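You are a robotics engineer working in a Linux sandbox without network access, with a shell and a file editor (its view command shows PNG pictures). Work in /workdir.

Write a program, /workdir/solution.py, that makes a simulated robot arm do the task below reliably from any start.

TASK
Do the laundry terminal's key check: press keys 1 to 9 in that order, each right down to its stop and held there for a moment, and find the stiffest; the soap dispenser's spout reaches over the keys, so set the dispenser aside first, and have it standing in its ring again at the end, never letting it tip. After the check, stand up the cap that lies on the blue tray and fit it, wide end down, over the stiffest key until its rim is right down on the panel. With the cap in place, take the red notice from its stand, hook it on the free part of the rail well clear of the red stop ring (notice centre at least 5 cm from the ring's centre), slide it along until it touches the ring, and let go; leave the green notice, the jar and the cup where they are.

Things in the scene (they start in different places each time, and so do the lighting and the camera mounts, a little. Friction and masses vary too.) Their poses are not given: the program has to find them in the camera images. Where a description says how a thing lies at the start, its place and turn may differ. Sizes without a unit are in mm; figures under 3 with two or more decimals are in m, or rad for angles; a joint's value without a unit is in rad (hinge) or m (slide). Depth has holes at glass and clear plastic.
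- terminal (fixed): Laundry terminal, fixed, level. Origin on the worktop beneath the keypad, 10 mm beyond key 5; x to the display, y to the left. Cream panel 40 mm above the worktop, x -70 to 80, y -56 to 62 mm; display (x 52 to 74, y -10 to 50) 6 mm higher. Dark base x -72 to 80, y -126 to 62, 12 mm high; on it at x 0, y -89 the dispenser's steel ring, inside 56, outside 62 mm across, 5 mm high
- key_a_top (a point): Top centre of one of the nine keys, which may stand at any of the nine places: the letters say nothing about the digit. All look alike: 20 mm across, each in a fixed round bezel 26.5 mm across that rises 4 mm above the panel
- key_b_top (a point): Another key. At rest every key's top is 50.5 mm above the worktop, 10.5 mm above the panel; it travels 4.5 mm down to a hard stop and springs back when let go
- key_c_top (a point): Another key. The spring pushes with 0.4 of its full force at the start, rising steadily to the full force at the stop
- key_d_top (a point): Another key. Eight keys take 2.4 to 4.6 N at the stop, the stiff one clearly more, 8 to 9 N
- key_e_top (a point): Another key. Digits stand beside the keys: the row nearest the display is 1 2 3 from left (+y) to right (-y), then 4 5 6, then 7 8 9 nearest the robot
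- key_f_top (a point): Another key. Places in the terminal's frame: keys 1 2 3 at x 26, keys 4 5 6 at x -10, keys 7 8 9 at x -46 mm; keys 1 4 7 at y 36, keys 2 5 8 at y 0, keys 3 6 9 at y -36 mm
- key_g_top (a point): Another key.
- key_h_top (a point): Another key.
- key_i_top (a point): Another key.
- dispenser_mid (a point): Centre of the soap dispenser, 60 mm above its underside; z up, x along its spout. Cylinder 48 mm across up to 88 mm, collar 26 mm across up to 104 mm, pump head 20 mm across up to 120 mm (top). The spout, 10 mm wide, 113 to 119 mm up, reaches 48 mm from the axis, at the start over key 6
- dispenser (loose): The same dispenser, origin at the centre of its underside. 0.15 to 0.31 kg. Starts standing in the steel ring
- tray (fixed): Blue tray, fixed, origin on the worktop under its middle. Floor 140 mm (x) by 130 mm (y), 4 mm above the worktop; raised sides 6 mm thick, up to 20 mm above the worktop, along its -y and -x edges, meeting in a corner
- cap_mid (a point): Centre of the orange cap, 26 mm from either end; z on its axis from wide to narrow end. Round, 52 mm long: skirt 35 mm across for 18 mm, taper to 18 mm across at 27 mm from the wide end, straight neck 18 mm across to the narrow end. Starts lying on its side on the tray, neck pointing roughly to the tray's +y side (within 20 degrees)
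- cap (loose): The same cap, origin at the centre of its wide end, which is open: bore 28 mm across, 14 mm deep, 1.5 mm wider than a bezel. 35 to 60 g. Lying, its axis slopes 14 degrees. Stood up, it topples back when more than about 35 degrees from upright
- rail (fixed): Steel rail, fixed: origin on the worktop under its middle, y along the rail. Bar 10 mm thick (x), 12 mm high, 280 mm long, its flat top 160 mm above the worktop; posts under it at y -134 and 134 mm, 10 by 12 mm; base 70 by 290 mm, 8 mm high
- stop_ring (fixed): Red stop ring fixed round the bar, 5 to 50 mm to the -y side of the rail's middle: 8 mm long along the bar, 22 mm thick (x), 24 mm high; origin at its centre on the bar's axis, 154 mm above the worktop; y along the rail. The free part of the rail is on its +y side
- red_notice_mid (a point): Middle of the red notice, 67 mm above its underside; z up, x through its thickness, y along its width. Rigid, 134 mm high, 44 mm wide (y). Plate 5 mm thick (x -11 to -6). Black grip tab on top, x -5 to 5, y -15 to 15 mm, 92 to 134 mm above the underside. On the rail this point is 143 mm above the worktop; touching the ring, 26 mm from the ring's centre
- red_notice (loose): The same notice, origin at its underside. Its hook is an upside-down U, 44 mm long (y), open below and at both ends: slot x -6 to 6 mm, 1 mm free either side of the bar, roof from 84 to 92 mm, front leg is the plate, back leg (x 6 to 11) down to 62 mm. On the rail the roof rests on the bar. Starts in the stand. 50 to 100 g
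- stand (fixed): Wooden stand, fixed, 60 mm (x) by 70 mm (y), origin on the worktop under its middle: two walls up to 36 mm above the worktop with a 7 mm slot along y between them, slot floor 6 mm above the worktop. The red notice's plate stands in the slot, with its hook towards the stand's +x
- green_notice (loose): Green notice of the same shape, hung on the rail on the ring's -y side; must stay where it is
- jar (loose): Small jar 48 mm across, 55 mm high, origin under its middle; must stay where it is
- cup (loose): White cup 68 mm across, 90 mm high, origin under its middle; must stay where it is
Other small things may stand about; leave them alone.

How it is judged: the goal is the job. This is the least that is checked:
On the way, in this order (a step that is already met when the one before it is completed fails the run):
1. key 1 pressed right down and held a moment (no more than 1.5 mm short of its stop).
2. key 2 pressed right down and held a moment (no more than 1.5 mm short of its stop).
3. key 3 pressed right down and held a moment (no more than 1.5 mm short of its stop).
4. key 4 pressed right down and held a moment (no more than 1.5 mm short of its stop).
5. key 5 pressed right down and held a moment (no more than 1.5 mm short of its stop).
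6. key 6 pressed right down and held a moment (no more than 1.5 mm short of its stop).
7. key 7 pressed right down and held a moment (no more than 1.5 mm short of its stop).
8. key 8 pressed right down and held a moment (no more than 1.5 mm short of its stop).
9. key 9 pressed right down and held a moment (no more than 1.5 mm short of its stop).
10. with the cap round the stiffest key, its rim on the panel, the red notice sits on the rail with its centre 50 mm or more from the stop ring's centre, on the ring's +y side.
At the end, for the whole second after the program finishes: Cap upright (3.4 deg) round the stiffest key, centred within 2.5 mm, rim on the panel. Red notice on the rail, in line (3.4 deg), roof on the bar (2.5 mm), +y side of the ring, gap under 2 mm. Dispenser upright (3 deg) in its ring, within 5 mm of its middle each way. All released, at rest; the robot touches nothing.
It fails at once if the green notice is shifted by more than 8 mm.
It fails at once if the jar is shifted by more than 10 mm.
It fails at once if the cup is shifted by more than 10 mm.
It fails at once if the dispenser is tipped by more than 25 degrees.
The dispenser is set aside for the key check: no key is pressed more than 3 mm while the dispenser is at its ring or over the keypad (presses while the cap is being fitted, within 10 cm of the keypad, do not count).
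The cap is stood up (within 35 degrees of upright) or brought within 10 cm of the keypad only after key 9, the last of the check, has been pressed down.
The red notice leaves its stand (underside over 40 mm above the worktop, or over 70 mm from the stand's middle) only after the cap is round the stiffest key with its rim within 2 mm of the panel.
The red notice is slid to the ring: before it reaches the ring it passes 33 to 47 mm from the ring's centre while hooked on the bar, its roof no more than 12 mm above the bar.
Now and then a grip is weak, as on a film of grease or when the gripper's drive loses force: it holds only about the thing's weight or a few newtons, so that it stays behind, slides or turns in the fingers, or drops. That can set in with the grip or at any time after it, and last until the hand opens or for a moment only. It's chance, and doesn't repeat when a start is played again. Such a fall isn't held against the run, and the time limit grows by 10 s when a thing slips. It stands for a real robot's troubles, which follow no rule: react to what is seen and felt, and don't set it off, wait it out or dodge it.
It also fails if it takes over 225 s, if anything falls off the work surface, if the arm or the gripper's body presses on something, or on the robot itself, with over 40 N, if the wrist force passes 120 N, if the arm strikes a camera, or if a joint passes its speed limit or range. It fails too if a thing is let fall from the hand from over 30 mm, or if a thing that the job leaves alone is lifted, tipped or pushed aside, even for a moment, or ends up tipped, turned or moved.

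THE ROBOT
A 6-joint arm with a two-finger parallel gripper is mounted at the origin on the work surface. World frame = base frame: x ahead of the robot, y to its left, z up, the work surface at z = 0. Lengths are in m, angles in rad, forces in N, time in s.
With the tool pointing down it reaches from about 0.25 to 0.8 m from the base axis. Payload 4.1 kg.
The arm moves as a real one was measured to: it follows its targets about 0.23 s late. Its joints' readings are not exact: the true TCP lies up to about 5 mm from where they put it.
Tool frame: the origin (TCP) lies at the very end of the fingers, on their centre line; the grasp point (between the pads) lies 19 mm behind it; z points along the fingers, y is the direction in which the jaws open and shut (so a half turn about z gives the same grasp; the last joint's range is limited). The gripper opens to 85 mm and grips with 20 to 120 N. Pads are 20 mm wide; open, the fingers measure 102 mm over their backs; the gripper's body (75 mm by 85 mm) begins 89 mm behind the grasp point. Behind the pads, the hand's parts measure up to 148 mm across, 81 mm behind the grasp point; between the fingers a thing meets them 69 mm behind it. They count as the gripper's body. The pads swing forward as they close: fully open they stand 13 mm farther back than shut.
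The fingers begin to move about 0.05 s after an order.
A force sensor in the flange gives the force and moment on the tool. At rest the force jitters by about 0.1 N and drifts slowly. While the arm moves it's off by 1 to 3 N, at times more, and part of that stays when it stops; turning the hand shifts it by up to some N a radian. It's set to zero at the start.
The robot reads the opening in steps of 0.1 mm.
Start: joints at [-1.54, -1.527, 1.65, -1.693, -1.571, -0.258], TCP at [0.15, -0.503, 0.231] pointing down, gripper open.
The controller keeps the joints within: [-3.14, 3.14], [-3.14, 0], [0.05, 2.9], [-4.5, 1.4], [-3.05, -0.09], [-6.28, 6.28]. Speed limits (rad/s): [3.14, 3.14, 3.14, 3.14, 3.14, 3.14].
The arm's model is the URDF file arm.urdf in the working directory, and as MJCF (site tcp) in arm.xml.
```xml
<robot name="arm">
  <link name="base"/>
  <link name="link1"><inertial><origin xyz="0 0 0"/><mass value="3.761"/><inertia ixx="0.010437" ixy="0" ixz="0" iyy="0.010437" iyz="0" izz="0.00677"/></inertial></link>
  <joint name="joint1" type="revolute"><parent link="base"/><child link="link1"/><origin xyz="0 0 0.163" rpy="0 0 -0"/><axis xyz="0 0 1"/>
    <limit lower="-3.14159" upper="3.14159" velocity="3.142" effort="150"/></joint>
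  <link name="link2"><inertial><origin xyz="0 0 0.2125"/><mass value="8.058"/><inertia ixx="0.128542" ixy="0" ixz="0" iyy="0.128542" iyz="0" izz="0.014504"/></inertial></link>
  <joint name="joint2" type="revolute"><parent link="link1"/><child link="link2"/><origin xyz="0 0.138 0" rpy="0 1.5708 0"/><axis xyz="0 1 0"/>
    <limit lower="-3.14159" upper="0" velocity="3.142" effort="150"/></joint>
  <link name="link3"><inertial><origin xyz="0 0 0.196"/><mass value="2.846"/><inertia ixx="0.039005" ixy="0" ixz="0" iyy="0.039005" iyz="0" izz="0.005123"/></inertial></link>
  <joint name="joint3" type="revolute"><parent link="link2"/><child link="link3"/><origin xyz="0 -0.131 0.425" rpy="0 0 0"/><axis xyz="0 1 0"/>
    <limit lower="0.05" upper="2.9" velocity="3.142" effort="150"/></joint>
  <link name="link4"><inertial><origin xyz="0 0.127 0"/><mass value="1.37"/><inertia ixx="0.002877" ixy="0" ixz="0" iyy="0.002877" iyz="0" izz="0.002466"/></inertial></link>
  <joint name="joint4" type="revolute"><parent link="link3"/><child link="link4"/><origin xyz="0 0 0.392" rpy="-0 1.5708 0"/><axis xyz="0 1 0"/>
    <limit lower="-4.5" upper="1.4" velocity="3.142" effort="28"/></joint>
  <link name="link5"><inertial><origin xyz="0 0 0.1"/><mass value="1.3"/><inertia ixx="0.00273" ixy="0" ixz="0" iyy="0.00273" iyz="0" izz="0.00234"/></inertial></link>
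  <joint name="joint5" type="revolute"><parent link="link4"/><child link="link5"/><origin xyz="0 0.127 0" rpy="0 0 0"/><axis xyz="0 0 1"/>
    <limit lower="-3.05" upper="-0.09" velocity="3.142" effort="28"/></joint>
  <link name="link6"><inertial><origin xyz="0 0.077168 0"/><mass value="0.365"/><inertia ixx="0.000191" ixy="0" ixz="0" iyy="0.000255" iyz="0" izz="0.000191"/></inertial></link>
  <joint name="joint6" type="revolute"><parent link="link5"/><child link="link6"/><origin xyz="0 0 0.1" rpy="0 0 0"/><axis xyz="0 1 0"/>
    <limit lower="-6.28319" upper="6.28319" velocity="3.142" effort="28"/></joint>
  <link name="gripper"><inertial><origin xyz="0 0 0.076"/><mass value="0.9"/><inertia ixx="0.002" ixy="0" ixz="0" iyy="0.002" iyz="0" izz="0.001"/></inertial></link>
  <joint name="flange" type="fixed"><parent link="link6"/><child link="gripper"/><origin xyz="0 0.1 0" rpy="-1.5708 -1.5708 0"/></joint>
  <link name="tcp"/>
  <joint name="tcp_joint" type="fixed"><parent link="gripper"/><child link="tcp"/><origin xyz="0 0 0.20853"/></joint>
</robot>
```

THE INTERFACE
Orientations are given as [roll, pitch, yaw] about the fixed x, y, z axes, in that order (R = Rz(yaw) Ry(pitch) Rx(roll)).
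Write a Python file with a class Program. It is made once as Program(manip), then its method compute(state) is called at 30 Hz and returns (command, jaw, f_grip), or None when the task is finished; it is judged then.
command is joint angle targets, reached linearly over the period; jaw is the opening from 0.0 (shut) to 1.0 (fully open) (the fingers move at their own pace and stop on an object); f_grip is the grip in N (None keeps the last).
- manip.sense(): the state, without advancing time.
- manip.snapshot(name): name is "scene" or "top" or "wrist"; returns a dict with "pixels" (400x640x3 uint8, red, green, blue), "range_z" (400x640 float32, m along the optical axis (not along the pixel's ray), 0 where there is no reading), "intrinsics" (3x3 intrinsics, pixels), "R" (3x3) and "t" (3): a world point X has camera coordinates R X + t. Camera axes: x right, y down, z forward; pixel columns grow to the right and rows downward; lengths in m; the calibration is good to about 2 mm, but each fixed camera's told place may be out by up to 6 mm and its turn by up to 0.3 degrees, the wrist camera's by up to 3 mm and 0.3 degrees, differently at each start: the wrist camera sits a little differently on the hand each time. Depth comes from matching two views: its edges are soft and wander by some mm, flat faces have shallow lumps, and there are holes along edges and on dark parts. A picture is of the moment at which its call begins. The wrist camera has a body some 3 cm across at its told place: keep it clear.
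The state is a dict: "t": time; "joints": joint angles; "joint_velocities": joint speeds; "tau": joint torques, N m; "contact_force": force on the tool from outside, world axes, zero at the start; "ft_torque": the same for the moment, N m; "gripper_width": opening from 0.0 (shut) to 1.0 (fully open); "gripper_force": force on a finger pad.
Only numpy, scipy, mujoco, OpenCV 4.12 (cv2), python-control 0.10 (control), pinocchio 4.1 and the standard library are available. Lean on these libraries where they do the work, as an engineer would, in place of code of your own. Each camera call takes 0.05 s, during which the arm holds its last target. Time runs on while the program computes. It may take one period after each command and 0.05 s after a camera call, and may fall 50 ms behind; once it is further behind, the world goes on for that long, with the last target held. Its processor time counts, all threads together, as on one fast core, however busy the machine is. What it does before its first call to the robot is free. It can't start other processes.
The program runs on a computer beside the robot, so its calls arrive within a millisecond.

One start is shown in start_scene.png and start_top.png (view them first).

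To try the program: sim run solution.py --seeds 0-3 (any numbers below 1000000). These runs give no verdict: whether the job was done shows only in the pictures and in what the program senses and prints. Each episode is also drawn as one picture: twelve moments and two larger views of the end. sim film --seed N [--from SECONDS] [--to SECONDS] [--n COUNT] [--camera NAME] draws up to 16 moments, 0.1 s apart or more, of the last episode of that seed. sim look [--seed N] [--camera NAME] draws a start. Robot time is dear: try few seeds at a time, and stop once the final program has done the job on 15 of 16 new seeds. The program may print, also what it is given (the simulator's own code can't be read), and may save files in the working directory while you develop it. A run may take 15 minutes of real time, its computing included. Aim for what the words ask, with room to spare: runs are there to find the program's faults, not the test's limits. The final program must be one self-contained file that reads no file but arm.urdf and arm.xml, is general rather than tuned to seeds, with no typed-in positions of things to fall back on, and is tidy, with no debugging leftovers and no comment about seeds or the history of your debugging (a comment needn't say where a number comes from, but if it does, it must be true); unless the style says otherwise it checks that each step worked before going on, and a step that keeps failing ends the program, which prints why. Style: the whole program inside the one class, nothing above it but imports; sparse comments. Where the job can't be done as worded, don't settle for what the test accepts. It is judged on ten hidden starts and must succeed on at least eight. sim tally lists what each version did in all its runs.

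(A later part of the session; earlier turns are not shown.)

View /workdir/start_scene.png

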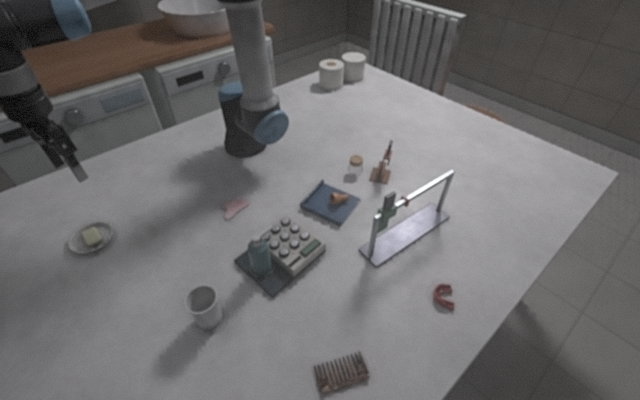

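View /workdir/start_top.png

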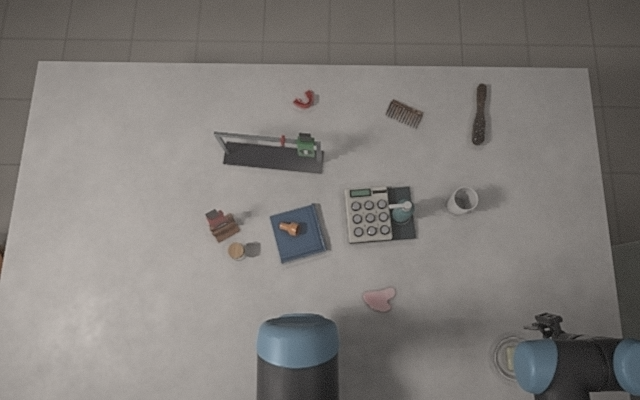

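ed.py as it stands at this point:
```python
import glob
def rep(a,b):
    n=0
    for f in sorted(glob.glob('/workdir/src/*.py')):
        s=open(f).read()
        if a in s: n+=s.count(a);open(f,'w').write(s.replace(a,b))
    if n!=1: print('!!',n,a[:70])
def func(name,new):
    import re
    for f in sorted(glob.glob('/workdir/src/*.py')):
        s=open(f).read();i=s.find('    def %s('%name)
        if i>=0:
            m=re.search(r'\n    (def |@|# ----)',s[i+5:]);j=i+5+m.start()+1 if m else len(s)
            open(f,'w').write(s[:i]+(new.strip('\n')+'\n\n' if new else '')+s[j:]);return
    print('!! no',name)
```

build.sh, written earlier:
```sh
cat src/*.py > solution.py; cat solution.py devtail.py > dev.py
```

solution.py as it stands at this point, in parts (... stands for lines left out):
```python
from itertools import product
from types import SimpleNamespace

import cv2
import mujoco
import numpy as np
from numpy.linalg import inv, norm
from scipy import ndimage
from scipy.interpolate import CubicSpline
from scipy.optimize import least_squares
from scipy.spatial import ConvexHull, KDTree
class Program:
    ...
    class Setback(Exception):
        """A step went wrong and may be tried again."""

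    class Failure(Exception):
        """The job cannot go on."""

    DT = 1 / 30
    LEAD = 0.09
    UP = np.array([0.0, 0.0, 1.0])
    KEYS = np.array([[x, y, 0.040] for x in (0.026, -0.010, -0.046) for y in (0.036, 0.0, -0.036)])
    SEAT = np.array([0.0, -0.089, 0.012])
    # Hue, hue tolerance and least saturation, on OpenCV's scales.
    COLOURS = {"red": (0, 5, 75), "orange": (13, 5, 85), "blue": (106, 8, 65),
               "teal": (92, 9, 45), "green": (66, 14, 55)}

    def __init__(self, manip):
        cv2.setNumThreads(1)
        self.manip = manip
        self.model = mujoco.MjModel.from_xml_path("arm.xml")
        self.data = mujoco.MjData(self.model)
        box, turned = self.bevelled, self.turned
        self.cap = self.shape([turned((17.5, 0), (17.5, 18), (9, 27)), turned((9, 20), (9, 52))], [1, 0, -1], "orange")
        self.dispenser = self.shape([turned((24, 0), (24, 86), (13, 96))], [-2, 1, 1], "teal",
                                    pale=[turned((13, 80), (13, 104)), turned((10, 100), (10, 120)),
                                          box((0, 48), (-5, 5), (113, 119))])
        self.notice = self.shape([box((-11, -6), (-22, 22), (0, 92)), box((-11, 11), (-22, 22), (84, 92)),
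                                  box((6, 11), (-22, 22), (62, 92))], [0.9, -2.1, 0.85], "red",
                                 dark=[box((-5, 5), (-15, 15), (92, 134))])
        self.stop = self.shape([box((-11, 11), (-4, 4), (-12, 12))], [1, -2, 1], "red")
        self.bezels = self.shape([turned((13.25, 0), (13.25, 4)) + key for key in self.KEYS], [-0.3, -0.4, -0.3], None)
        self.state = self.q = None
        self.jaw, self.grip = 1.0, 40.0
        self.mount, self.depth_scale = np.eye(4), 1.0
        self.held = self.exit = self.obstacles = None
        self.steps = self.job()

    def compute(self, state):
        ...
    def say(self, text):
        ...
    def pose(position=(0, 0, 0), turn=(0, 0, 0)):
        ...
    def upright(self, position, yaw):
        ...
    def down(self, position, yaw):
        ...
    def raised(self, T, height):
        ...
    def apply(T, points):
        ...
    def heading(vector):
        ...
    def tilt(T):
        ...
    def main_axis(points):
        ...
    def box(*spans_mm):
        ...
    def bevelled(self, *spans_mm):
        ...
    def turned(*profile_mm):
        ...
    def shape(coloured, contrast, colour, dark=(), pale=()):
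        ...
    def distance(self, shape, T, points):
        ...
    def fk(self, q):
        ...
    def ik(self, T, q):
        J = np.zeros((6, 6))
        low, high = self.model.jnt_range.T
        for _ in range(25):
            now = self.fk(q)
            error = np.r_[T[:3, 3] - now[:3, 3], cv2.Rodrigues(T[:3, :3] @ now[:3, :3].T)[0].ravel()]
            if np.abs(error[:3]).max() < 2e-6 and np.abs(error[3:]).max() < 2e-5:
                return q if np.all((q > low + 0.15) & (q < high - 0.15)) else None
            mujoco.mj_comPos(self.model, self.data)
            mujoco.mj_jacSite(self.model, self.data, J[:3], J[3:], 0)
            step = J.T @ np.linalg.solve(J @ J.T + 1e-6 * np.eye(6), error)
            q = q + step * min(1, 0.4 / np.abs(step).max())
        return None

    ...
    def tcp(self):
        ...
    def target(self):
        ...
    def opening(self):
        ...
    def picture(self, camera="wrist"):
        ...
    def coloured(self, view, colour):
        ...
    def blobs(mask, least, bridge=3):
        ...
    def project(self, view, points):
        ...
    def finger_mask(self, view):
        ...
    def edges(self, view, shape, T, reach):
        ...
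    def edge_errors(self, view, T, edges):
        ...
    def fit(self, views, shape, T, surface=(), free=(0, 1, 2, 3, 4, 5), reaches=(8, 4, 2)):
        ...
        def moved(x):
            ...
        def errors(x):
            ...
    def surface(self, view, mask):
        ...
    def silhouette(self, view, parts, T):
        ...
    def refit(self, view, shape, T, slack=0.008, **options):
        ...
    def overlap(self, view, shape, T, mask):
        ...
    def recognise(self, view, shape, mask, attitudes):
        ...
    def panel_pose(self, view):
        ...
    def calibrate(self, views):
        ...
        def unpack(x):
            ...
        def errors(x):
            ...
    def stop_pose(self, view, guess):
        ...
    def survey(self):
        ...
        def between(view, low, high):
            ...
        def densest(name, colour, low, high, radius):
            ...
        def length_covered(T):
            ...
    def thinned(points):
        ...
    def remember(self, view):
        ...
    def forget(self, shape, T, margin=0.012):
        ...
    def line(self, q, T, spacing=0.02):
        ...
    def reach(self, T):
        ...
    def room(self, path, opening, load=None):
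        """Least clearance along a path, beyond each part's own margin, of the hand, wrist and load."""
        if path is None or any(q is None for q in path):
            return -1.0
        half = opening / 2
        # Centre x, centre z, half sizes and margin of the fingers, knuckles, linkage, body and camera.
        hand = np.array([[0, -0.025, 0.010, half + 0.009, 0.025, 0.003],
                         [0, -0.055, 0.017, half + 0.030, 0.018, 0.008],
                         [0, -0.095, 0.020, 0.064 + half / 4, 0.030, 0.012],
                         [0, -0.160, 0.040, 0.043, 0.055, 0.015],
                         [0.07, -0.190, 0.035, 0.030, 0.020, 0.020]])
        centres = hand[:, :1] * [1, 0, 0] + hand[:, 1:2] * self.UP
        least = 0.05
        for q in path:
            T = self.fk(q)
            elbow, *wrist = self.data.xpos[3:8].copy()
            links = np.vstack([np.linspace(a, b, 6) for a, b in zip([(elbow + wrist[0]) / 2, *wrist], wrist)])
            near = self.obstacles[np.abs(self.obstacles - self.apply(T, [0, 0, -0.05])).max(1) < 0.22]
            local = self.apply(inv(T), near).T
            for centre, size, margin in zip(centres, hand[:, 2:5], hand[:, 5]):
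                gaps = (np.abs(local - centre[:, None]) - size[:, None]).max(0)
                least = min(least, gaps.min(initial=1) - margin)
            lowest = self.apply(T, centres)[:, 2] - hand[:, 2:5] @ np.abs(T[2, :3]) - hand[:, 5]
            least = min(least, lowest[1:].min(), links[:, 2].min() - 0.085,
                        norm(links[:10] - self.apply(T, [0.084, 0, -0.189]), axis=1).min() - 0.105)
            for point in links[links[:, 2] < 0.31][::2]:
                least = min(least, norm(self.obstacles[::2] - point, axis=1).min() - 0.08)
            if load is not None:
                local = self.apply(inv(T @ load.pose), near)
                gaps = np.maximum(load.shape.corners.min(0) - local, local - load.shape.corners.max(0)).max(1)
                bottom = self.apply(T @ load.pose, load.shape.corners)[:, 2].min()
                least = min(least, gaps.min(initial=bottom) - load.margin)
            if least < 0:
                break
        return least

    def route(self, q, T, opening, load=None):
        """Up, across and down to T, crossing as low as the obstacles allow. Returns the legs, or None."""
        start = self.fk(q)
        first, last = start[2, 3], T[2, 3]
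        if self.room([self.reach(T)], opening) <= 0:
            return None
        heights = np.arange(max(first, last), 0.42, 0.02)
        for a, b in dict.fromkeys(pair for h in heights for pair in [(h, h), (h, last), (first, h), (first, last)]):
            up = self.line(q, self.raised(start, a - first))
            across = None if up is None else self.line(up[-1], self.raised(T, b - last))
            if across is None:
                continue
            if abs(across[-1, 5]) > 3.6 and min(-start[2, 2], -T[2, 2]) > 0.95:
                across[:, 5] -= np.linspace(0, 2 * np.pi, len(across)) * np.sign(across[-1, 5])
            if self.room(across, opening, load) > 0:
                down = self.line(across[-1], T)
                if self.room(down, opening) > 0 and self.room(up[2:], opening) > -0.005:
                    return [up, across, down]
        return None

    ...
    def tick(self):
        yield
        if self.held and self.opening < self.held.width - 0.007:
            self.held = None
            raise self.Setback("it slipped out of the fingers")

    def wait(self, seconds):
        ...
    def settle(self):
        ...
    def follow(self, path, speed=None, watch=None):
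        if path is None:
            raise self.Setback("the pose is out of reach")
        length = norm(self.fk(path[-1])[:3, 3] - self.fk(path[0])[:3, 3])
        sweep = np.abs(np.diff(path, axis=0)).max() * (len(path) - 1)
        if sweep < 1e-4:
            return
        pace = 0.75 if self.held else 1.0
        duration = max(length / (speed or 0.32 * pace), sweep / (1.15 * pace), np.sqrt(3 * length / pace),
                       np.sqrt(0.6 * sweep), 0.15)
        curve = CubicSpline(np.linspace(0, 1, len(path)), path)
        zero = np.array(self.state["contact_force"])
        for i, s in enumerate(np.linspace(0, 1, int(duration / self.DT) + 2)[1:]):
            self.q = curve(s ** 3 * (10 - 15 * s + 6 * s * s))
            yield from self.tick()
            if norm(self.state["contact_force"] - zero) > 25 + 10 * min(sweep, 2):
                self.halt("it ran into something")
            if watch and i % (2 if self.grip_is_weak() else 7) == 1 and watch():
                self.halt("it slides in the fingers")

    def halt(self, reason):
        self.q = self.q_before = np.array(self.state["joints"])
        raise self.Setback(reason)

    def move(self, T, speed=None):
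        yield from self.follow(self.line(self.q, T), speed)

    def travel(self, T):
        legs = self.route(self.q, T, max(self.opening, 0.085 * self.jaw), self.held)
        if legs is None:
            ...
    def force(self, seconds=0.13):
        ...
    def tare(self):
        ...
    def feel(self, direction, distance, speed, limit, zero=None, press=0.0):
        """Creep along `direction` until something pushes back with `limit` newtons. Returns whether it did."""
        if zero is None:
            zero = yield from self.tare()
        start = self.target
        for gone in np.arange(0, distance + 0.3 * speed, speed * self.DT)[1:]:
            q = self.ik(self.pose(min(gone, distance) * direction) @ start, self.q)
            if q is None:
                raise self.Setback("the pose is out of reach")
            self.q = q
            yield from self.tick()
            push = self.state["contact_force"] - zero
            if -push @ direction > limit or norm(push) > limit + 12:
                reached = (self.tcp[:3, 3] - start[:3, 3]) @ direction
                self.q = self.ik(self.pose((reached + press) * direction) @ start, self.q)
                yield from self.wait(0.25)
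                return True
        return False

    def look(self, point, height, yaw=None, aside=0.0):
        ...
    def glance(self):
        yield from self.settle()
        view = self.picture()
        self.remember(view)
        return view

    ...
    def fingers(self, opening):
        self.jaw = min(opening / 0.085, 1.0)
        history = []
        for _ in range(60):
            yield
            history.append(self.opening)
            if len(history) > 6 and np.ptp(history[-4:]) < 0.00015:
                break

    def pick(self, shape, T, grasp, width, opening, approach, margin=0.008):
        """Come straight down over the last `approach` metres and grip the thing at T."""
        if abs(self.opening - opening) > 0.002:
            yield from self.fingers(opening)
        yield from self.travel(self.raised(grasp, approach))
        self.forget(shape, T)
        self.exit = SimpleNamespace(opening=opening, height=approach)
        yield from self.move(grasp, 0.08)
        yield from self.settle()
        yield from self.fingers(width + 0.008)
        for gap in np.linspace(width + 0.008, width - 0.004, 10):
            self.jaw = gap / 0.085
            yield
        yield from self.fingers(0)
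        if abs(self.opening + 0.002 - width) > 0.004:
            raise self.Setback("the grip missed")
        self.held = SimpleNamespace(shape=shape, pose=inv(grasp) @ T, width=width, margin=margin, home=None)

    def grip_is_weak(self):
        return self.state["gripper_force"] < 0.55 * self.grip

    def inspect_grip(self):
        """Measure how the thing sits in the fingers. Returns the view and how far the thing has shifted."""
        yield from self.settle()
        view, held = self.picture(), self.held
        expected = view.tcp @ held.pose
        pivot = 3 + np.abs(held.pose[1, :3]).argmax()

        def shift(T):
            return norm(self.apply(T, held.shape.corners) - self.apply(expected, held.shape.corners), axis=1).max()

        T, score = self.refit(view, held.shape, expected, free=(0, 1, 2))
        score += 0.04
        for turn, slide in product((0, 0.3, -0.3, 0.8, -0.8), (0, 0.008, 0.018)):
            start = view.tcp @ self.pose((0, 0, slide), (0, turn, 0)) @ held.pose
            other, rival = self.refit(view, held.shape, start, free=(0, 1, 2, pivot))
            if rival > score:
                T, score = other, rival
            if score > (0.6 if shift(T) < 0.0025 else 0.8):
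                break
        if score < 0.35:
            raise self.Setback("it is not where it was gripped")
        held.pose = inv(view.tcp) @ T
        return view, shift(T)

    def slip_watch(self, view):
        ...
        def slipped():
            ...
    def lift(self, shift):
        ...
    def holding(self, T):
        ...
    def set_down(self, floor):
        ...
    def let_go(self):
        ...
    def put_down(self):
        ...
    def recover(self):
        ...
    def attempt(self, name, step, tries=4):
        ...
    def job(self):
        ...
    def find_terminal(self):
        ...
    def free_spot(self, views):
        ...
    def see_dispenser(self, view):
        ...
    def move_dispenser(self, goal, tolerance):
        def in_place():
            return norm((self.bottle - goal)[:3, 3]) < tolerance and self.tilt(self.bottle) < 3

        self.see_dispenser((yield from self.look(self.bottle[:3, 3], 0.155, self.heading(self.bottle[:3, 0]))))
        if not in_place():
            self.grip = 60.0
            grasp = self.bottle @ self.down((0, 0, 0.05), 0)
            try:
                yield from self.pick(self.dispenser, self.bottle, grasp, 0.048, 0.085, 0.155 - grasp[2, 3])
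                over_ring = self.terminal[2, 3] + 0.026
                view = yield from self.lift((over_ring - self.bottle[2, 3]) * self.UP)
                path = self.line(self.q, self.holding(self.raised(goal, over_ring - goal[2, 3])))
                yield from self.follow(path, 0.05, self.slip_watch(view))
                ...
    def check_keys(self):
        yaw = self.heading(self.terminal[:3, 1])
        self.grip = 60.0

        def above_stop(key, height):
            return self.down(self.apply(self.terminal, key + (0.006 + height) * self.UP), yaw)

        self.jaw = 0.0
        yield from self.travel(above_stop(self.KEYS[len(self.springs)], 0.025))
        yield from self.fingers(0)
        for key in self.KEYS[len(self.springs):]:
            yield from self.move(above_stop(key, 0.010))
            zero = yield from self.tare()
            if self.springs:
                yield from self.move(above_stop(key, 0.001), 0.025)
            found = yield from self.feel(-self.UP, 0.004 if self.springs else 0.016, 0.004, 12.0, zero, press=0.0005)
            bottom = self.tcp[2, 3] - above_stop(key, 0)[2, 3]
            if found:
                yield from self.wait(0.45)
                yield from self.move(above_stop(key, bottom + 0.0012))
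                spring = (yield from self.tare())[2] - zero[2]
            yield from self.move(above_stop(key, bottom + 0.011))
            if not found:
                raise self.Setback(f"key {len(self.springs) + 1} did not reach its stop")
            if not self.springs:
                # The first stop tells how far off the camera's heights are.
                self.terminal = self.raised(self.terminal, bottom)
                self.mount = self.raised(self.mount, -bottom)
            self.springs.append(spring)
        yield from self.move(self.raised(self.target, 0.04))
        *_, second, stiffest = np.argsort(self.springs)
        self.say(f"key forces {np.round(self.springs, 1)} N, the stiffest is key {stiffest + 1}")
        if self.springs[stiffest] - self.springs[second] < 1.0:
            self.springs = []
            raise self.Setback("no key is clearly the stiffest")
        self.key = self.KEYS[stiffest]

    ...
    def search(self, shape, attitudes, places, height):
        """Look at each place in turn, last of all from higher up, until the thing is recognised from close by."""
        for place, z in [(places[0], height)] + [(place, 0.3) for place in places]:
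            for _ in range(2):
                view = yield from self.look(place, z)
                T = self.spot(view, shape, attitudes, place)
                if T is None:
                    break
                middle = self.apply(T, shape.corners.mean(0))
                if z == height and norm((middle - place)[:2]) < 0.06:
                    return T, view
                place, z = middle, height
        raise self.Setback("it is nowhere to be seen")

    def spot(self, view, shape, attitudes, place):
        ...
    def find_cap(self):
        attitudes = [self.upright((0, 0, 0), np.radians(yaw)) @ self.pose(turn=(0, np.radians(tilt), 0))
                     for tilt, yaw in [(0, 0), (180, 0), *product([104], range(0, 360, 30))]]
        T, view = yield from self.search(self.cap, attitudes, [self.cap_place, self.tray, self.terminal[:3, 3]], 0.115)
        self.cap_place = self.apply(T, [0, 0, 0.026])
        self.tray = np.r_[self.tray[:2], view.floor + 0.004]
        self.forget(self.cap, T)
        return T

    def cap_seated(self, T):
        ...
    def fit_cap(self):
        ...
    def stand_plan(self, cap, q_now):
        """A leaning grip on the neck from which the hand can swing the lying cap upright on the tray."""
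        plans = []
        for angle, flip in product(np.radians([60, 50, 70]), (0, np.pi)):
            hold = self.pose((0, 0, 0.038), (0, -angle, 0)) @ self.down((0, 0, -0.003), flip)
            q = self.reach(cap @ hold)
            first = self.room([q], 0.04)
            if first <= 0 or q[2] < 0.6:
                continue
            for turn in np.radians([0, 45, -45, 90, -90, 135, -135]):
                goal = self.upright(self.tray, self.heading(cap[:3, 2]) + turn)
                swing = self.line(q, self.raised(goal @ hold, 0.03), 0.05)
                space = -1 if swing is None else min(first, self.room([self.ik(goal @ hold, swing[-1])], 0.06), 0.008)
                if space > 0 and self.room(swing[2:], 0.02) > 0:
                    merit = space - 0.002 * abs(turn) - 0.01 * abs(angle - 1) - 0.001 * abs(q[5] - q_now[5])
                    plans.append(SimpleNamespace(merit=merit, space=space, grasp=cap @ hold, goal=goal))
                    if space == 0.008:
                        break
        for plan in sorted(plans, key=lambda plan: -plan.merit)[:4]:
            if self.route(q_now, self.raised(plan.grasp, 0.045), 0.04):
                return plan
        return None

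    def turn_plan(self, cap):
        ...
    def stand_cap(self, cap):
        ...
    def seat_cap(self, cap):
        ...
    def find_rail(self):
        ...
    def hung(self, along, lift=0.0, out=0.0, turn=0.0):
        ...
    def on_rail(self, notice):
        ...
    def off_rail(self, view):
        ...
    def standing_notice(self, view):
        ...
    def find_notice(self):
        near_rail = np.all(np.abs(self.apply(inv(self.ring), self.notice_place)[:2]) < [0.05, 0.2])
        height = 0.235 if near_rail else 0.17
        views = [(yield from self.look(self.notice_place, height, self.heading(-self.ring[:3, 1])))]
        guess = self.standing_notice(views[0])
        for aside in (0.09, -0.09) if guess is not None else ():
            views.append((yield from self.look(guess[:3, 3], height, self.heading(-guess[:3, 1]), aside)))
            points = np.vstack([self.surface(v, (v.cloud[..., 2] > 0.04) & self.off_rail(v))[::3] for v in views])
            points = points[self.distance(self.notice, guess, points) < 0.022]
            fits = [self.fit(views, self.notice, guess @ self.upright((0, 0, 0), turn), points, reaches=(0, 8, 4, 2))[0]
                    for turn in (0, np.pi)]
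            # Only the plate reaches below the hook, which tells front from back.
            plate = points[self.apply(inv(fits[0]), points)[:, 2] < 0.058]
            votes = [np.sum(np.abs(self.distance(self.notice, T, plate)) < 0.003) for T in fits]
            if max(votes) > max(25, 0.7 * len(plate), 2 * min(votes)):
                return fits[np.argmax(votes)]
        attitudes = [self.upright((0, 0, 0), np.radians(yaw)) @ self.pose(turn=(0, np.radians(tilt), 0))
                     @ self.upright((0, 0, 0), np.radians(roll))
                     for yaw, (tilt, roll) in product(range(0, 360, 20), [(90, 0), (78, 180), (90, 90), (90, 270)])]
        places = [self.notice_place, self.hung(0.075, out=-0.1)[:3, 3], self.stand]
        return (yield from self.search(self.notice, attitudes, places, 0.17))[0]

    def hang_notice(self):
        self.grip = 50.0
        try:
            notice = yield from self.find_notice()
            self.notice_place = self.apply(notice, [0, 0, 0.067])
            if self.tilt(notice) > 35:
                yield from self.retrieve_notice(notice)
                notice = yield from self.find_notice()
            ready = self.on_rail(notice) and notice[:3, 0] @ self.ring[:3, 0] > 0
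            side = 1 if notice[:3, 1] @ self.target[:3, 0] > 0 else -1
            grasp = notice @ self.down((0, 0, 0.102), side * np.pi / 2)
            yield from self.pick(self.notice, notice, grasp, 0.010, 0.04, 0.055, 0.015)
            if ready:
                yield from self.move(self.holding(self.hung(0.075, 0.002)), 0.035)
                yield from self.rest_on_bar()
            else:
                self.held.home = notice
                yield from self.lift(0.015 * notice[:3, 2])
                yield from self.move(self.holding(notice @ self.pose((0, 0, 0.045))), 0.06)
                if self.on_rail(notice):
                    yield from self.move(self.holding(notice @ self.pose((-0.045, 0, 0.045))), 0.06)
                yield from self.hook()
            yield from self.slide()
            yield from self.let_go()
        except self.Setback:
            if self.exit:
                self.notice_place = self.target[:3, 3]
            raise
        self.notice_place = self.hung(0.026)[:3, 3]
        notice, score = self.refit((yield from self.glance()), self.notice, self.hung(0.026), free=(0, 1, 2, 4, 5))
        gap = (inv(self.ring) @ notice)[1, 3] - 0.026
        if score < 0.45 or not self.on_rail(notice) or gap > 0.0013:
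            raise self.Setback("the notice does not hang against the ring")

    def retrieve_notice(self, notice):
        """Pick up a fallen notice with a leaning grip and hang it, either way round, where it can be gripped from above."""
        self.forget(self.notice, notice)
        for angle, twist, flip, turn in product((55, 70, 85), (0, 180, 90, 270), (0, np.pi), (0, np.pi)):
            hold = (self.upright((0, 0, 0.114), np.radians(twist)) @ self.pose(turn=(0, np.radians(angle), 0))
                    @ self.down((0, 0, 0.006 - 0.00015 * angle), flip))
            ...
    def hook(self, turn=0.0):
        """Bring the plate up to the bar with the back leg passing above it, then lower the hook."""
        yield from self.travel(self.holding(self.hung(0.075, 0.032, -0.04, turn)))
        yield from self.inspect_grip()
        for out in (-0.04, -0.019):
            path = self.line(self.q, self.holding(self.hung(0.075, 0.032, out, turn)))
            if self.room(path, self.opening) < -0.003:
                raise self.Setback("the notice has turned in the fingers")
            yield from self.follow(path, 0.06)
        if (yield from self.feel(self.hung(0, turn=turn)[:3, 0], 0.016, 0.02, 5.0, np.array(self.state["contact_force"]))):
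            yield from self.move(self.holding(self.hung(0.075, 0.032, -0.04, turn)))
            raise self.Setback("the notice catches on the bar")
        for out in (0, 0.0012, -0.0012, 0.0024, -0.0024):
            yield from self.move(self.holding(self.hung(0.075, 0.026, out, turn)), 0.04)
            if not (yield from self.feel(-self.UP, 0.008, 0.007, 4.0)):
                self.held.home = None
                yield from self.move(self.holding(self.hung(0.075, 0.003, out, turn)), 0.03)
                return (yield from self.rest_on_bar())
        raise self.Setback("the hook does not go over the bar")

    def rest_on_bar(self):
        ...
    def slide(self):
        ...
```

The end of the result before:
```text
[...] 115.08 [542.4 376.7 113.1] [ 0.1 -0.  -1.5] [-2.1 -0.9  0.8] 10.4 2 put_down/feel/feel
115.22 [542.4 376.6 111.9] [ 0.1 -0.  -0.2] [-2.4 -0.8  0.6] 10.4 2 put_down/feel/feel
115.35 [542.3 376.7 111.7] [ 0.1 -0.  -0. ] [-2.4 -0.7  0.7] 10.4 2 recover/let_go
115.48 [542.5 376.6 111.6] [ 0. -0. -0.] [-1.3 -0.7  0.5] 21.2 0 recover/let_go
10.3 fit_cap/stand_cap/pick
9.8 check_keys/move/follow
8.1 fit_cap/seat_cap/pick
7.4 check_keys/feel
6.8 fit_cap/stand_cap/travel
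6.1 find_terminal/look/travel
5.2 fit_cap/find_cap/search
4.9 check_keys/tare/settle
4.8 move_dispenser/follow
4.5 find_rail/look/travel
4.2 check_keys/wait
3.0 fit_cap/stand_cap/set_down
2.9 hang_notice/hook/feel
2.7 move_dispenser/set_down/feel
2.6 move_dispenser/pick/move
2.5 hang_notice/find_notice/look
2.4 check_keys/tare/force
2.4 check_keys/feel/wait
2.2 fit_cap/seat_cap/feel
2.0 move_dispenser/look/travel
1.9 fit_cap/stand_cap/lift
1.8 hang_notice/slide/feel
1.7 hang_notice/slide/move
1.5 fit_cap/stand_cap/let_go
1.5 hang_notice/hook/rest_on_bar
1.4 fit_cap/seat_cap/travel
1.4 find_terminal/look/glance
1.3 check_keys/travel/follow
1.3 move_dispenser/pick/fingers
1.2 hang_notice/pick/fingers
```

```bash
cd /workdir; python - <<'E'
from ed import *
func('follow','''
    def follow(self, path, speed=0.45, watch=None):
        if path is None:
            raise self.Setback("the pose is out of reach")
        length = norm(self.fk(path[-1])[:3, 3] - self.fk(path[0])[:3, 3])
        sweep = np.abs(np.diff(path, axis=0)).max() * (len(path) - 1)
        if sweep < 1e-4:
            return
        pace = 0.75 if self.held else 1.0
        cruise = max(length / speed, sweep / (2.1 * pace))
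        effort = max(length / (1.3 * pace), sweep / (5.5 * pace))
        ramp = max(min(np.sqrt(effort), effort / cruise), 0.08)
        cruise = max(cruise, effort / ramp, ramp)
        velocity = np.convolve(np.ones(int(np.ceil(cruise / self.DT))), np.hanning(int(ramp / self.DT) + 3)[1:-1] ** 0.5)
        curve = CubicSpline(np.linspace(0, 1, len(path)), path)
        zero = np.array(self.state["contact_force"])
        for i, s in enumerate(np.cumsum(velocity) / velocity.sum()):
            self.q = curve(s)
            yield from self.tick()
            if norm(self.state["contact_force"] - zero) > 25 + 10 * min(sweep, 2):
                self.halt("it ran into something")
            if watch and i % (2 if self.grip_is_weak() else 7) == 1 and watch():
                self.halt("it slides in the fingers")
''')
rep("def move(self, T, speed=None):","def move(self, T, speed=0.45):")
rep("self.follow(path, 0.05, self","self.follow(path, 0.06, self")
rep("self.move(grasp, 0.08)","self.move(grasp, 0.1)")
rep('''            if abs(across[-1, 5]) > 3.6 and min(-start[2, 2], -T[2, 2]) > 0.95:
                across[:, 5] -= np.linspace(0, 2 * np.pi, len(across)) * np.sign(across[-1, 5])
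''','''            roll = across[-1, 5]
            if abs(roll) > (3.3 if abs(roll - q[5]) > 2.2 else 5.2) and min(-start[2, 2], -T[2, 2]) > 0.95:
                across[:, 5] -= np.linspace(0, 2 * np.pi, len(across)) * np.sign(roll)
''')
rep('''        low, high = self.model.jnt_range.T
''','''        low, high = self.model.jnt_range[:5].T
''')
rep("np.all((q > low + 0.15) & (q < high - 0.15))","np.all((q[:5] > low + 0.15) & (q[:5] < high - 0.15))")
rep("any(q is None for q in path)","any(q is None or abs(q[5]) > self.ROLL_LIMIT for q in path)")
rep('''        if path is None:
            raise''','''        if path is None or np.abs(path[:, 5]).max() > self.ROLL_LIMIT:
            raise''')
rep("    LEAD = 0.09\n","    LEAD = 0.09\n    ROLL_LIMIT = 6.1\n")
rep('''            if self.route(q_now, self.raised(plan.grasp, 0.045), 0.04):
                return plan
''','''            legs = self.route(q_now, self.raised(plan.grasp, 0.045), 0.04)
            if legs and self.route(legs[-1][-1], self.raised(plan.goal @ inv(cap) @ plan.grasp, 0.025), 0.02):
                return plan
''')
rep('''        yield
        if self.held and self.opening < self.held.width - 0.007:
''','''        yield
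        self.recent.append((self.tcp[2, 3], self.state["contact_force"][2]))
        if self.held and self.grip_is_weak():
            self.held.loosened = True
        if self.held and self.opening < self.held.width - 0.007:
''')
rep("from itertools import product","from collections import deque\nfrom itertools import product")
rep("        self.steps = self.job()","        self.recent = deque(maxlen=60)\n        self.steps = self.job()")
rep('''            if len(history) > 6 and np.ptp(history[-4:]) < 0.00015:''','''            if abs(self.opening - opening) < 0.001 or len(history) > 4 and np.ptp(history[-4:]) < 0.00015:''')
func('pick','''
    def pick(self, shape, T, grasp, width, opening, approach, margin=0.008):
        """Come straight down over the last `approach` metres and grip the thing at T."""
        yield from self.fingers(opening)
        yield from self.travel(self.raised(grasp, approach))
        self.forget(shape, T)
        self.exit = SimpleNamespace(opening=opening, height=approach)
        yield from self.move(grasp, 0.1)
        yield from self.settle()
        for _ in range(3):
            yield from self.fingers(width + 0.012)
            for gap in np.linspace(width + 0.008, width - 0.004, 10):
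                self.jaw = gap / 0.085
                yield
            yield from self.fingers(0)
            if not self.grip_is_weak():
                break
        if abs(self.opening + 0.002 - width) > 0.004:
            raise self.Setback("the grip missed")
        self.held = SimpleNamespace(shape=shape, pose=inv(grasp) @ T, width=width, margin=margin, home=None, loosened=False)
''')
rep('''        view, held = self.picture(), self.held
''','''        view, held = self.picture(), self.held
        held.loosened = False
''')
rep('''            if found:
                yield from self.wait(0.45)
                yield from self.move(above_stop(key, bottom + 0.0012))
                spring = (yield from self.tare())[2] - zero[2]
''','''            spring = [push - zero[2] for z, push in self.recent if 0.0006 < z - self.tcp[2, 3] < 0.0024]
            yield from self.wait(0.4)
''')
rep("if not found:\n","if not found or not spring:\n")
rep("self.springs.append(spring)","self.springs.append(np.median(spring))")
rep('''            zero = yield from self.tare()
            if self.springs:
                yield from self.move(above_stop(key, 0.001), 0.025)
''','''            zero = yield from self.tare()
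            self.recent.clear()
            if self.springs:
                yield from self.move(above_stop(key, 0.0012), 0.03)
''')
rep("above_stop(key, 0.010)","above_stop(key, 0.009)")
rep("bottom + 0.011","bottom + 0.010")
rep("0.004 if self.springs else 0.016, 0.004, 12.0","0.004 if self.springs else 0.016, 0.005, 12.0")
rep('''        yield from self.travel(self.holding(self.hung(0.075, 0.032, -0.04, turn)))
        yield from self.inspect_grip()
        for out in (-0.04, -0.019):
''','''        yield from self.travel(self.holding(self.hung(0.075, 0.032, -0.04, turn)))
        _, slip = yield from self.inspect_grip()
        for out in (-0.04, -0.019) if slip > 0.004 else (-0.019,):
''')
rep('''        if (yield from self.feel(self.hung(0, turn=turn)[:3, 0], 0.016, 0.02, 5.0''','''        if (yield from self.feel(self.hung(0, turn=turn)[:3, 0], 0.016, 0.025, 5.0''')
rep('''        for out in (0, 0.0012, -0.0012, 0.0024, -0.0024):
''','''        for out in (0, 0.0012, -0.0012, 0.0024, -0.0024):
            if self.held.loosened:
                yield from self.inspect_grip()
''')
rep("self.hung(0.075, 0.026, out, turn)), 0.04)\n            if not (yield from self.feel(-self.UP, 0.008, 0.007, 4.0))","self.hung(0.075, 0.025, out, turn)), 0.04)\n            if not (yield from self.feel(-self.UP, 0.007, 0.009, 4.0))")
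rep('''                if self.on_rail(notice):
                    yield''','''                if self.held.loosened:
                    raise self.Setback("the grip does not hold")
                if self.on_rail(notice):
                    yield''')
func('retrieve_notice','''
    def flank_holds(self, notice, height, angles):
        """Grips on a fallen notice, `height` above its underside, for which the hand has room."""
        for angle, twist, flip in product(angles, (0, 180, 90, 270) if height > 0.1 else (0, 180), (0, np.pi)):
            hold = (self.upright((0, 0, height), np.radians(twist)) @ self.pose(turn=(0, np.radians(angle), 0))
                    @ self.down((0, 0, 0), flip))
            width = 0.044 if height < 0.1 else 0.010 if twist % 180 else 0.030
            grasp = notice @ hold
            if grasp[2, 2] < -0.55:
                spare = grasp[2, 3] - self.floor - 0.0015 - 0.010 * abs(grasp[2, 0])
                hold = hold @ self.pose((0, 0, min(spare / -grasp[2, 2], 0.006 if height > 0.1 else 0.012)))
                if self.room([self.reach(notice @ hold)], width + 0.02) > -0.003:
                    yield hold, width

    def retrieve_notice(self, notice):
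        """Hang a fallen notice, either way round, where it can be gripped from above; failing that, draw it clear."""
        self.forget(self.notice, notice, 0.008)
        for (hold, width), turn in product(self.flank_holds(notice, 0.114, (60, 75, 88)), (0, np.pi)):
            load = SimpleNamespace(shape=self.notice, pose=inv(hold), margin=0.01)
            legs = self.route(self.q, self.raised(notice @ hold, 0.045), width + 0.02)
            if legs and self.route(legs[-1][-1], self.hung(0.075, 0.032, -0.04, turn) @ hold, width, load):
                yield from self.pick(self.notice, notice, notice @ hold, width, width + 0.02, 0.045, load.margin)
                yield from self.lift(0.045 * self.UP)
                yield from self.hook(turn)
                yield from self.let_go()
                self.notice_place = self.hung(0.075)[:3, 3]
                self.obstacles = np.vstack([self.obstacles, self.apply(self.hung(0.075), self.notice.corners)])
                return
        across, tab = self.ring[:3, 0], self.apply(inv(self.ring) @ notice, [0, 0, 0.114])[0]
        for height in (0.114, 0.077, 0.045, 0.015):
            for hold, width in self.flank_holds(notice, height, (90, 70, 110, 130)):
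                side = np.sign((inv(self.ring) @ notice @ hold)[0, 3])
                nearest = min(side * tab, side * (inv(self.ring) @ notice)[0, 3] + 0.04)
                shift, lifted = side * max(0.1 - nearest, 0.04) * across, self.raised(notice @ hold, 0.03)
                legs = self.route(self.q, lifted, width + 0.02)
                load = SimpleNamespace(shape=self.notice, pose=inv(hold), margin=0.003)
                if legs and self.room(self.line(legs[-1][-1], self.pose(shift) @ lifted), width, load) > 0:
                    yield from self.pick(self.notice, notice, notice @ hold, width, width + 0.02, 0.03)
                    yield from self.move(lifted, 0.06)
                    yield from self.move(self.pose(shift) @ lifted, 0.12)
                    yield from self.recover()
                    self.notice_place = self.notice_place + shift
                    return
        raise self.Setback("the fallen notice is out of reach")
''')
rep('''            notice = yield from self.find_notice()
            self.notice_place = self.apply(notice, [0, 0, 0.067])
            if self.tilt(notice) > 35:
                yield from self.retrieve_notice(notice)
                notice = yield from self.find_notice()
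''','''            for _ in range(4):
                notice = yield from self.find_notice()
                self.notice_place = self.apply(notice, [0, 0, 0.067])
                if self.tilt(notice) < 35:
                    break
                yield from self.retrieve_notice(notice)
            else:
                raise self.Failure("the fallen notice cannot be stood up")
''')
rep('''        view = self.picture()
        self.remember(view)
''','''        view = self.picture()
        self.remember(view)
        self.floor = view.floor
''')
rep("return T, view\n","return T\n")
rep("T, view = yield from self.search","T = yield from self.search")
rep("view.floor + 0.004]","self.floor + 0.004]")
rep("places, 0.17))[0]","places, 0.17))")
rep("self.room(up[2:], opening) > -0.005","self.room(up[2:], opening) > -0.005 and self.room(up[3:], opening, load) > -0.012")
s=open('devtail.py').read()
open('inj.py','w').write('''
Dev=Program
class Program(Dev):
    def job(s):
        yield from s.attempt("finding the terminal", s.find_terminal, 3)
        s.id=int(abs(s.snaps[0]['t'][0])*1e7);s.mode,s.where,s.n,dz=PLAN[s.id]
        s.terminal=s.raised(s.terminal,-dz);s.mount=s.raised(s.mount,dz)
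        if s.mode=='cap':
            s.key=s.KEYS[3];s.cap_place=s.tray
            yield from s.attempt("fitting the cap", s.fit_cap, 6)
        else:
            yield from s.attempt("finding the rail", s.find_rail, 3)
            s.notice_place=s.stand
            yield from s.attempt("hanging the notice", s.hang_notice, 4)
        s.say('done')
    cnt=0;where=None
    def compute(s,st):
        r=Dev.compute(s,st)
        if r and s.where:
            if s.cnt>=s.n or (s.held and s.where in '/'.join(s.log[-1]['w'])): s.cnt+=1
            if s.cnt==s.n: s.say('INJECT DROP');s.j=(s.opening+.012)/.085
            if s.n<=s.cnt<s.n+9: return r[0],s.j,r[2]
        return r
''')
E
sh build.sh; (cat dev.py; echo "PLAN={54120:('note','hook/travel',28,.0014),646203:('note','hook/follow',3,.0026),473417:('cap','seat_cap/inspect_grip',2,-.0011),636429:('cap','stand_cap/travel',35,.0021)}"; cat inj.py) > devi.py;  time sim run devi.py --seeds 0,1,3,4 > out.txt; cat out.txt
```

```text
seed 0: ran (49.62 s, 1.02 s of it while the program computed)
  peaks (forces smoothed over 0.04 s; joint_speed as a share of its limit): {'wrist_N': 7.45, 'joint_speed': 0.65}
  printed:
    [  6.8 s] #5 mount [ 1.1 -2.5  0.3] r[-0.4  0.1  0. ] term [ 482.1 -189.4    0.9] r[  0.1   0.1 -12.8]
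    [  8.6 s] #6 recog [604.1   2.1  23.1] tilt 103.4 hd -13 score 0.83
    [ 13.5 s] #7 grip d [-0.   0.7 -1.6] r[0. 0. 0.] w 14.1 f 40
    [ 14.7 s] #7 INJECT DROP
    [ 15.1 s] #7 fitting the cap: it slipped out of the fingers
    [ 16.6 s] #8 recog [599.4 -15.8  23.2] tilt 103.8 hd -11 score 0.83
    [ 20.8 s] #9 grip d [ 0.8  0.6 -0.6] r[0. 0. 0.] w 14.4 f 40
    [ 22.3 s] #10 grip d [-5.1 -0.2 -0. ] r[0.  5.8 0. ] w 14.4 f 40
    [ 23.9 s] #10 feel True 0.5 of 6.0
    [ 25.7 s] #11 recog [573.5 -61.3  23.1] tilt 103.6 hd 34 score 0.82
    [ 30.1 s] #12 grip d [-0.3  0.9 -1.1] r[0. 0. 0.] w 14.1 f 40
    [ 33.8 s] #13 grip d [ 0.5 -0.  -0.5] r[0. 0. 0.] w 14.1 f 40
    [ 35.9 s] #13 feel True 2.7 of 6.0
    [ 38.8 s] #14 recog [590.3 -49.1   2.5] tilt 0.9 hd 1 score 0.79
    [ 42.4 s] #15 grip d [-0.3  0.5 -0.3] r[0. 0. 0.] w 14.8 f 39
    [ 44.0 s] #16 grip d [0.1 0.1 0.3] r[0. 0. 0.] w 14.8 f 39
    [ 46.7 s] #16 feel True 6.2 of 8.0
    [ 48.1 s] #17 recog [ 479.5 -151.9   38.5] tilt 0.6 hd -24 score 0.70
    [ 48.1 s] #17 seat miss [-0.4 -0.3 -0.4] mountz 2.4
    [ 48.1 s] #17 done
    data/r_636429.pkl 18 snaps; wall 205 in snaps 23 compute 1.7
seed 1: ran (40.06 s, 1.43 s of it while the program computed)
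  peaks (forces smoothed over 0.04 s; joint_speed as a share of its limit): {'wrist_N': 4.39, 'joint_speed': 0.66}
  printed:
    [  6.9 s] #5 mount [0.8 0.4 0.1] r[-0.1  0.   0. ] term [ 568.6 -180.8    0.3] r[ 0.1  0.  10.8]
    [ 10.4 s] #6 ring [666.4  73.1 152.1] r[ 0.   0.  -1.2]
    [ 11.4 s] #7 ring [666.5  73.  152.3] r[ 0.   0.  -0.6]
    [ 14.2 s] #9 on_rail? [-133.6  277.1  -70.6] r[ 0.2  3.1 -5.3]
    [ 17.6 s] #10 grip d [-0.2  1.  -0.1] r[0. 0. 0.] w 7.5 f 50
    [ 18.3 s] #10 on_rail? [-133.6  277.1  -70.6] r[ 0.2  3.1 -5.3]
    [ 19.2 s] #10 INJECT DROP
    [ 19.7 s] #10 hanging the notice: it slipped out of the fingers
    [ 22.3 s] #12 recog [873.4 -14.3  -3.1] tilt 90.5 hd 137 score 0.06
    [ 23.5 s] #13 recog [810.1 -42.4   3.3] tilt 95.2 hd 82 score 0.14
    [ 24.5 s] #14 recog [807.  -43.4   5.2] tilt 100.3 hd 83 score 0.09
    [ 26.0 s] #15 hanging the notice: it is nowhere to be seen
    [ 28.6 s] #17 recog [885.    1.9  -5.6] tilt 87.9 hd 147 score 0.04
    [ 29.9 s] #18 recog [857.3 -27.2  24.4] tilt 103.5 hd 122 score 0.15
    [ 30.9 s] #19 recog [808.9 -40.4 -11.9] tilt 85.8 hd 86 score 0.09
    [ 32.4 s] #20 hanging the notice: it is nowhere to be seen
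    [ 35.0 s] #22 recog [887.9   4.8   7.6] tilt 95.3 hd 150 score 0.03
    [ 36.3 s] #23 recog [827.4 -35.9  -5.6] tilt 81.4 hd 99 score 0.12
    [ 37.3 s] #24 recog [805.9 -43.5   5.5] tilt 97.0 hd 85 score 0.09
    [ 38.7 s] #25 hanging the notice: it is nowhere to be seen
    [ 38.7 s] #25 stopped: hanging the notice failed 4 times
    data/r_54120.pkl 26 snaps; wall 170 in snaps 31 compute 2.6
seed 3: ran (38.24 s, 7.52 s of it while the program computed)
  peaks (forces smoothed over 0.04 s; joint_speed as a share of its limit): {'wrist_N': 4.82, 'joint_speed': 0.66}
  printed:
    [  7.0 s] #5 mount [-0.6 -1.8  0.2] r[-0.3  0.1  0. ] term [ 576.6 -225.5    1.4] r[0.1 0.  1.4]
    [ 10.3 s] #6 ring [663.6  41.2 152. ] r[0.  0.  5.5]
    [ 11.2 s] #7 ring [664.   40.9 152.1] r[0.  0.  5.2]
    [ 14.2 s] #9 on_rail? [-247.4  253.1  -70.6] r[  0.1   3.4 -11.5]
    [ 17.6 s] #10 grip d [ 0.6  0.9 -0. ] r[0. 0. 0.] w 7.6 f 49
    [ 18.2 s] #10 on_rail? [-247.4  253.1  -70.6] r[  0.1   3.4 -11.5]
    [ 20.1 s] #11 grip d [-0.3  0.2  0.1] r[0. 0. 0.] w 7.6 f 49
    [ 20.2 s] #11 INJECT DROP
    [ 20.8 s] #11 hanging the notice: it slipped out of the fingers
    [ 23.4 s] #13 recog [563.6 -23.8  17.9] tilt 98.7 hd 18 score 0.47
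    [ 24.7 s] #14 recog [678.6  10.1  -1.6] tilt 79.5 hd -161 score 0.55
    [ 24.7 s] #14 hanging the notice: the fallen notice is out of reach
    [ 27.9 s] #16 recog [686.1  11.   -0.8] tilt 79.3 hd -162 score 0.31
    [ 27.9 s] #16 recog [874.1  68.9 -40.8] tilt 59.3 hd -131 score 0.10
    [ 29.2 s] #17 recog [677.3   8.3  -0. ] tilt 80.8 hd -162 score 0.69
    [ 30.6 s] #18 recog [676.1   8.9   1.7] tilt 83.4 hd -161 score 0.55
    [ 30.6 s] #18 hanging the notice: the fallen notice is out of reach
    [ 34.9 s] #20 recog [677.9   9.2   2.6] tilt 83.0 hd -161 score 0.61
    [ 34.9 s] #20 hanging the notice: the fallen notice is out of reach
    [ 34.9 s] #20 stopped: hanging the notice failed 4 times
    data/r_646203.pkl 21 snaps; wall 186 in snaps 27 compute 6.5
seed 4: ran (31.38 s, 0.78 s of it while the program computed)
  peaks (forces smoothed over 0.04 s; joint_speed as a share of its limit): {'wrist_N': 6.33, 'joint_speed': 0.65}
  printed:
    [  6.7 s] #5 mount [-0.9 -1.6  0.2] r[-0.1  0.1  0. ] term [ 456.4 -271.8   -2.3] r[  0.2  -0.  -11.1]
    [  8.8 s] #6 recog [537.7 134.2  23.1] tilt 103.1 hd -169 score 0.84
    [  9.6 s] #7 recog [536.8 134.7  23.2] tilt 103.9 hd -170 score 0.78
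    [ 14.7 s] #8 grip d [-0.5 -0.7  0.2] r[0. 0. 0.] w 14.2 f 40
    [ 18.3 s] #9 grip d [11.5  0.1  2.4] r[ -0.  -14.8  -0. ] w 13.6 f 45
    [ 20.7 s] #9 feel True 2.3 of 6.0
    [ 22.9 s] #10 recog [481.   81.9   2.4] tilt 0.9 hd 0 score 0.83
    [ 26.2 s] #11 grip d [-0.3  0.5  0.1] r[0. 0. 0.] w 14.8 f 39
    [ 27.8 s] #11 INJECT DROP
    [ 28.1 s] #12 grip d [ -1.2   1.3 -22.3] r[ 0.   1.4 -0. ] w 26.8 f 0
    [ 28.3 s] #12 fitting the cap: it slipped out of the fingers
    [ 30.0 s] #13 recog [ 451.9 -234.5   38.6] tilt 0.6 hd 53 score 0.80
    [ 30.0 s] #13 seat miss [-0.5 -0.5 -0.3] mountz -0.9
    [ 30.0 s] #13 done
    data/r_473417.pkl 14 snaps; wall 141 in snaps 27 compute 1.4
seed 0 drawn, picture: /workdir/pics/film_18_0.png
seed 1 drawn, picture: /workdir/pics/film_18_1.png
seed 3 drawn, picture: /workdir/pics/film_18_3.png
seed 4 drawn, picture: /workdir/pics/film_18_4.png
4 run

real	3m37.062s
user	0m0.070s
sys	0m0.016s
```

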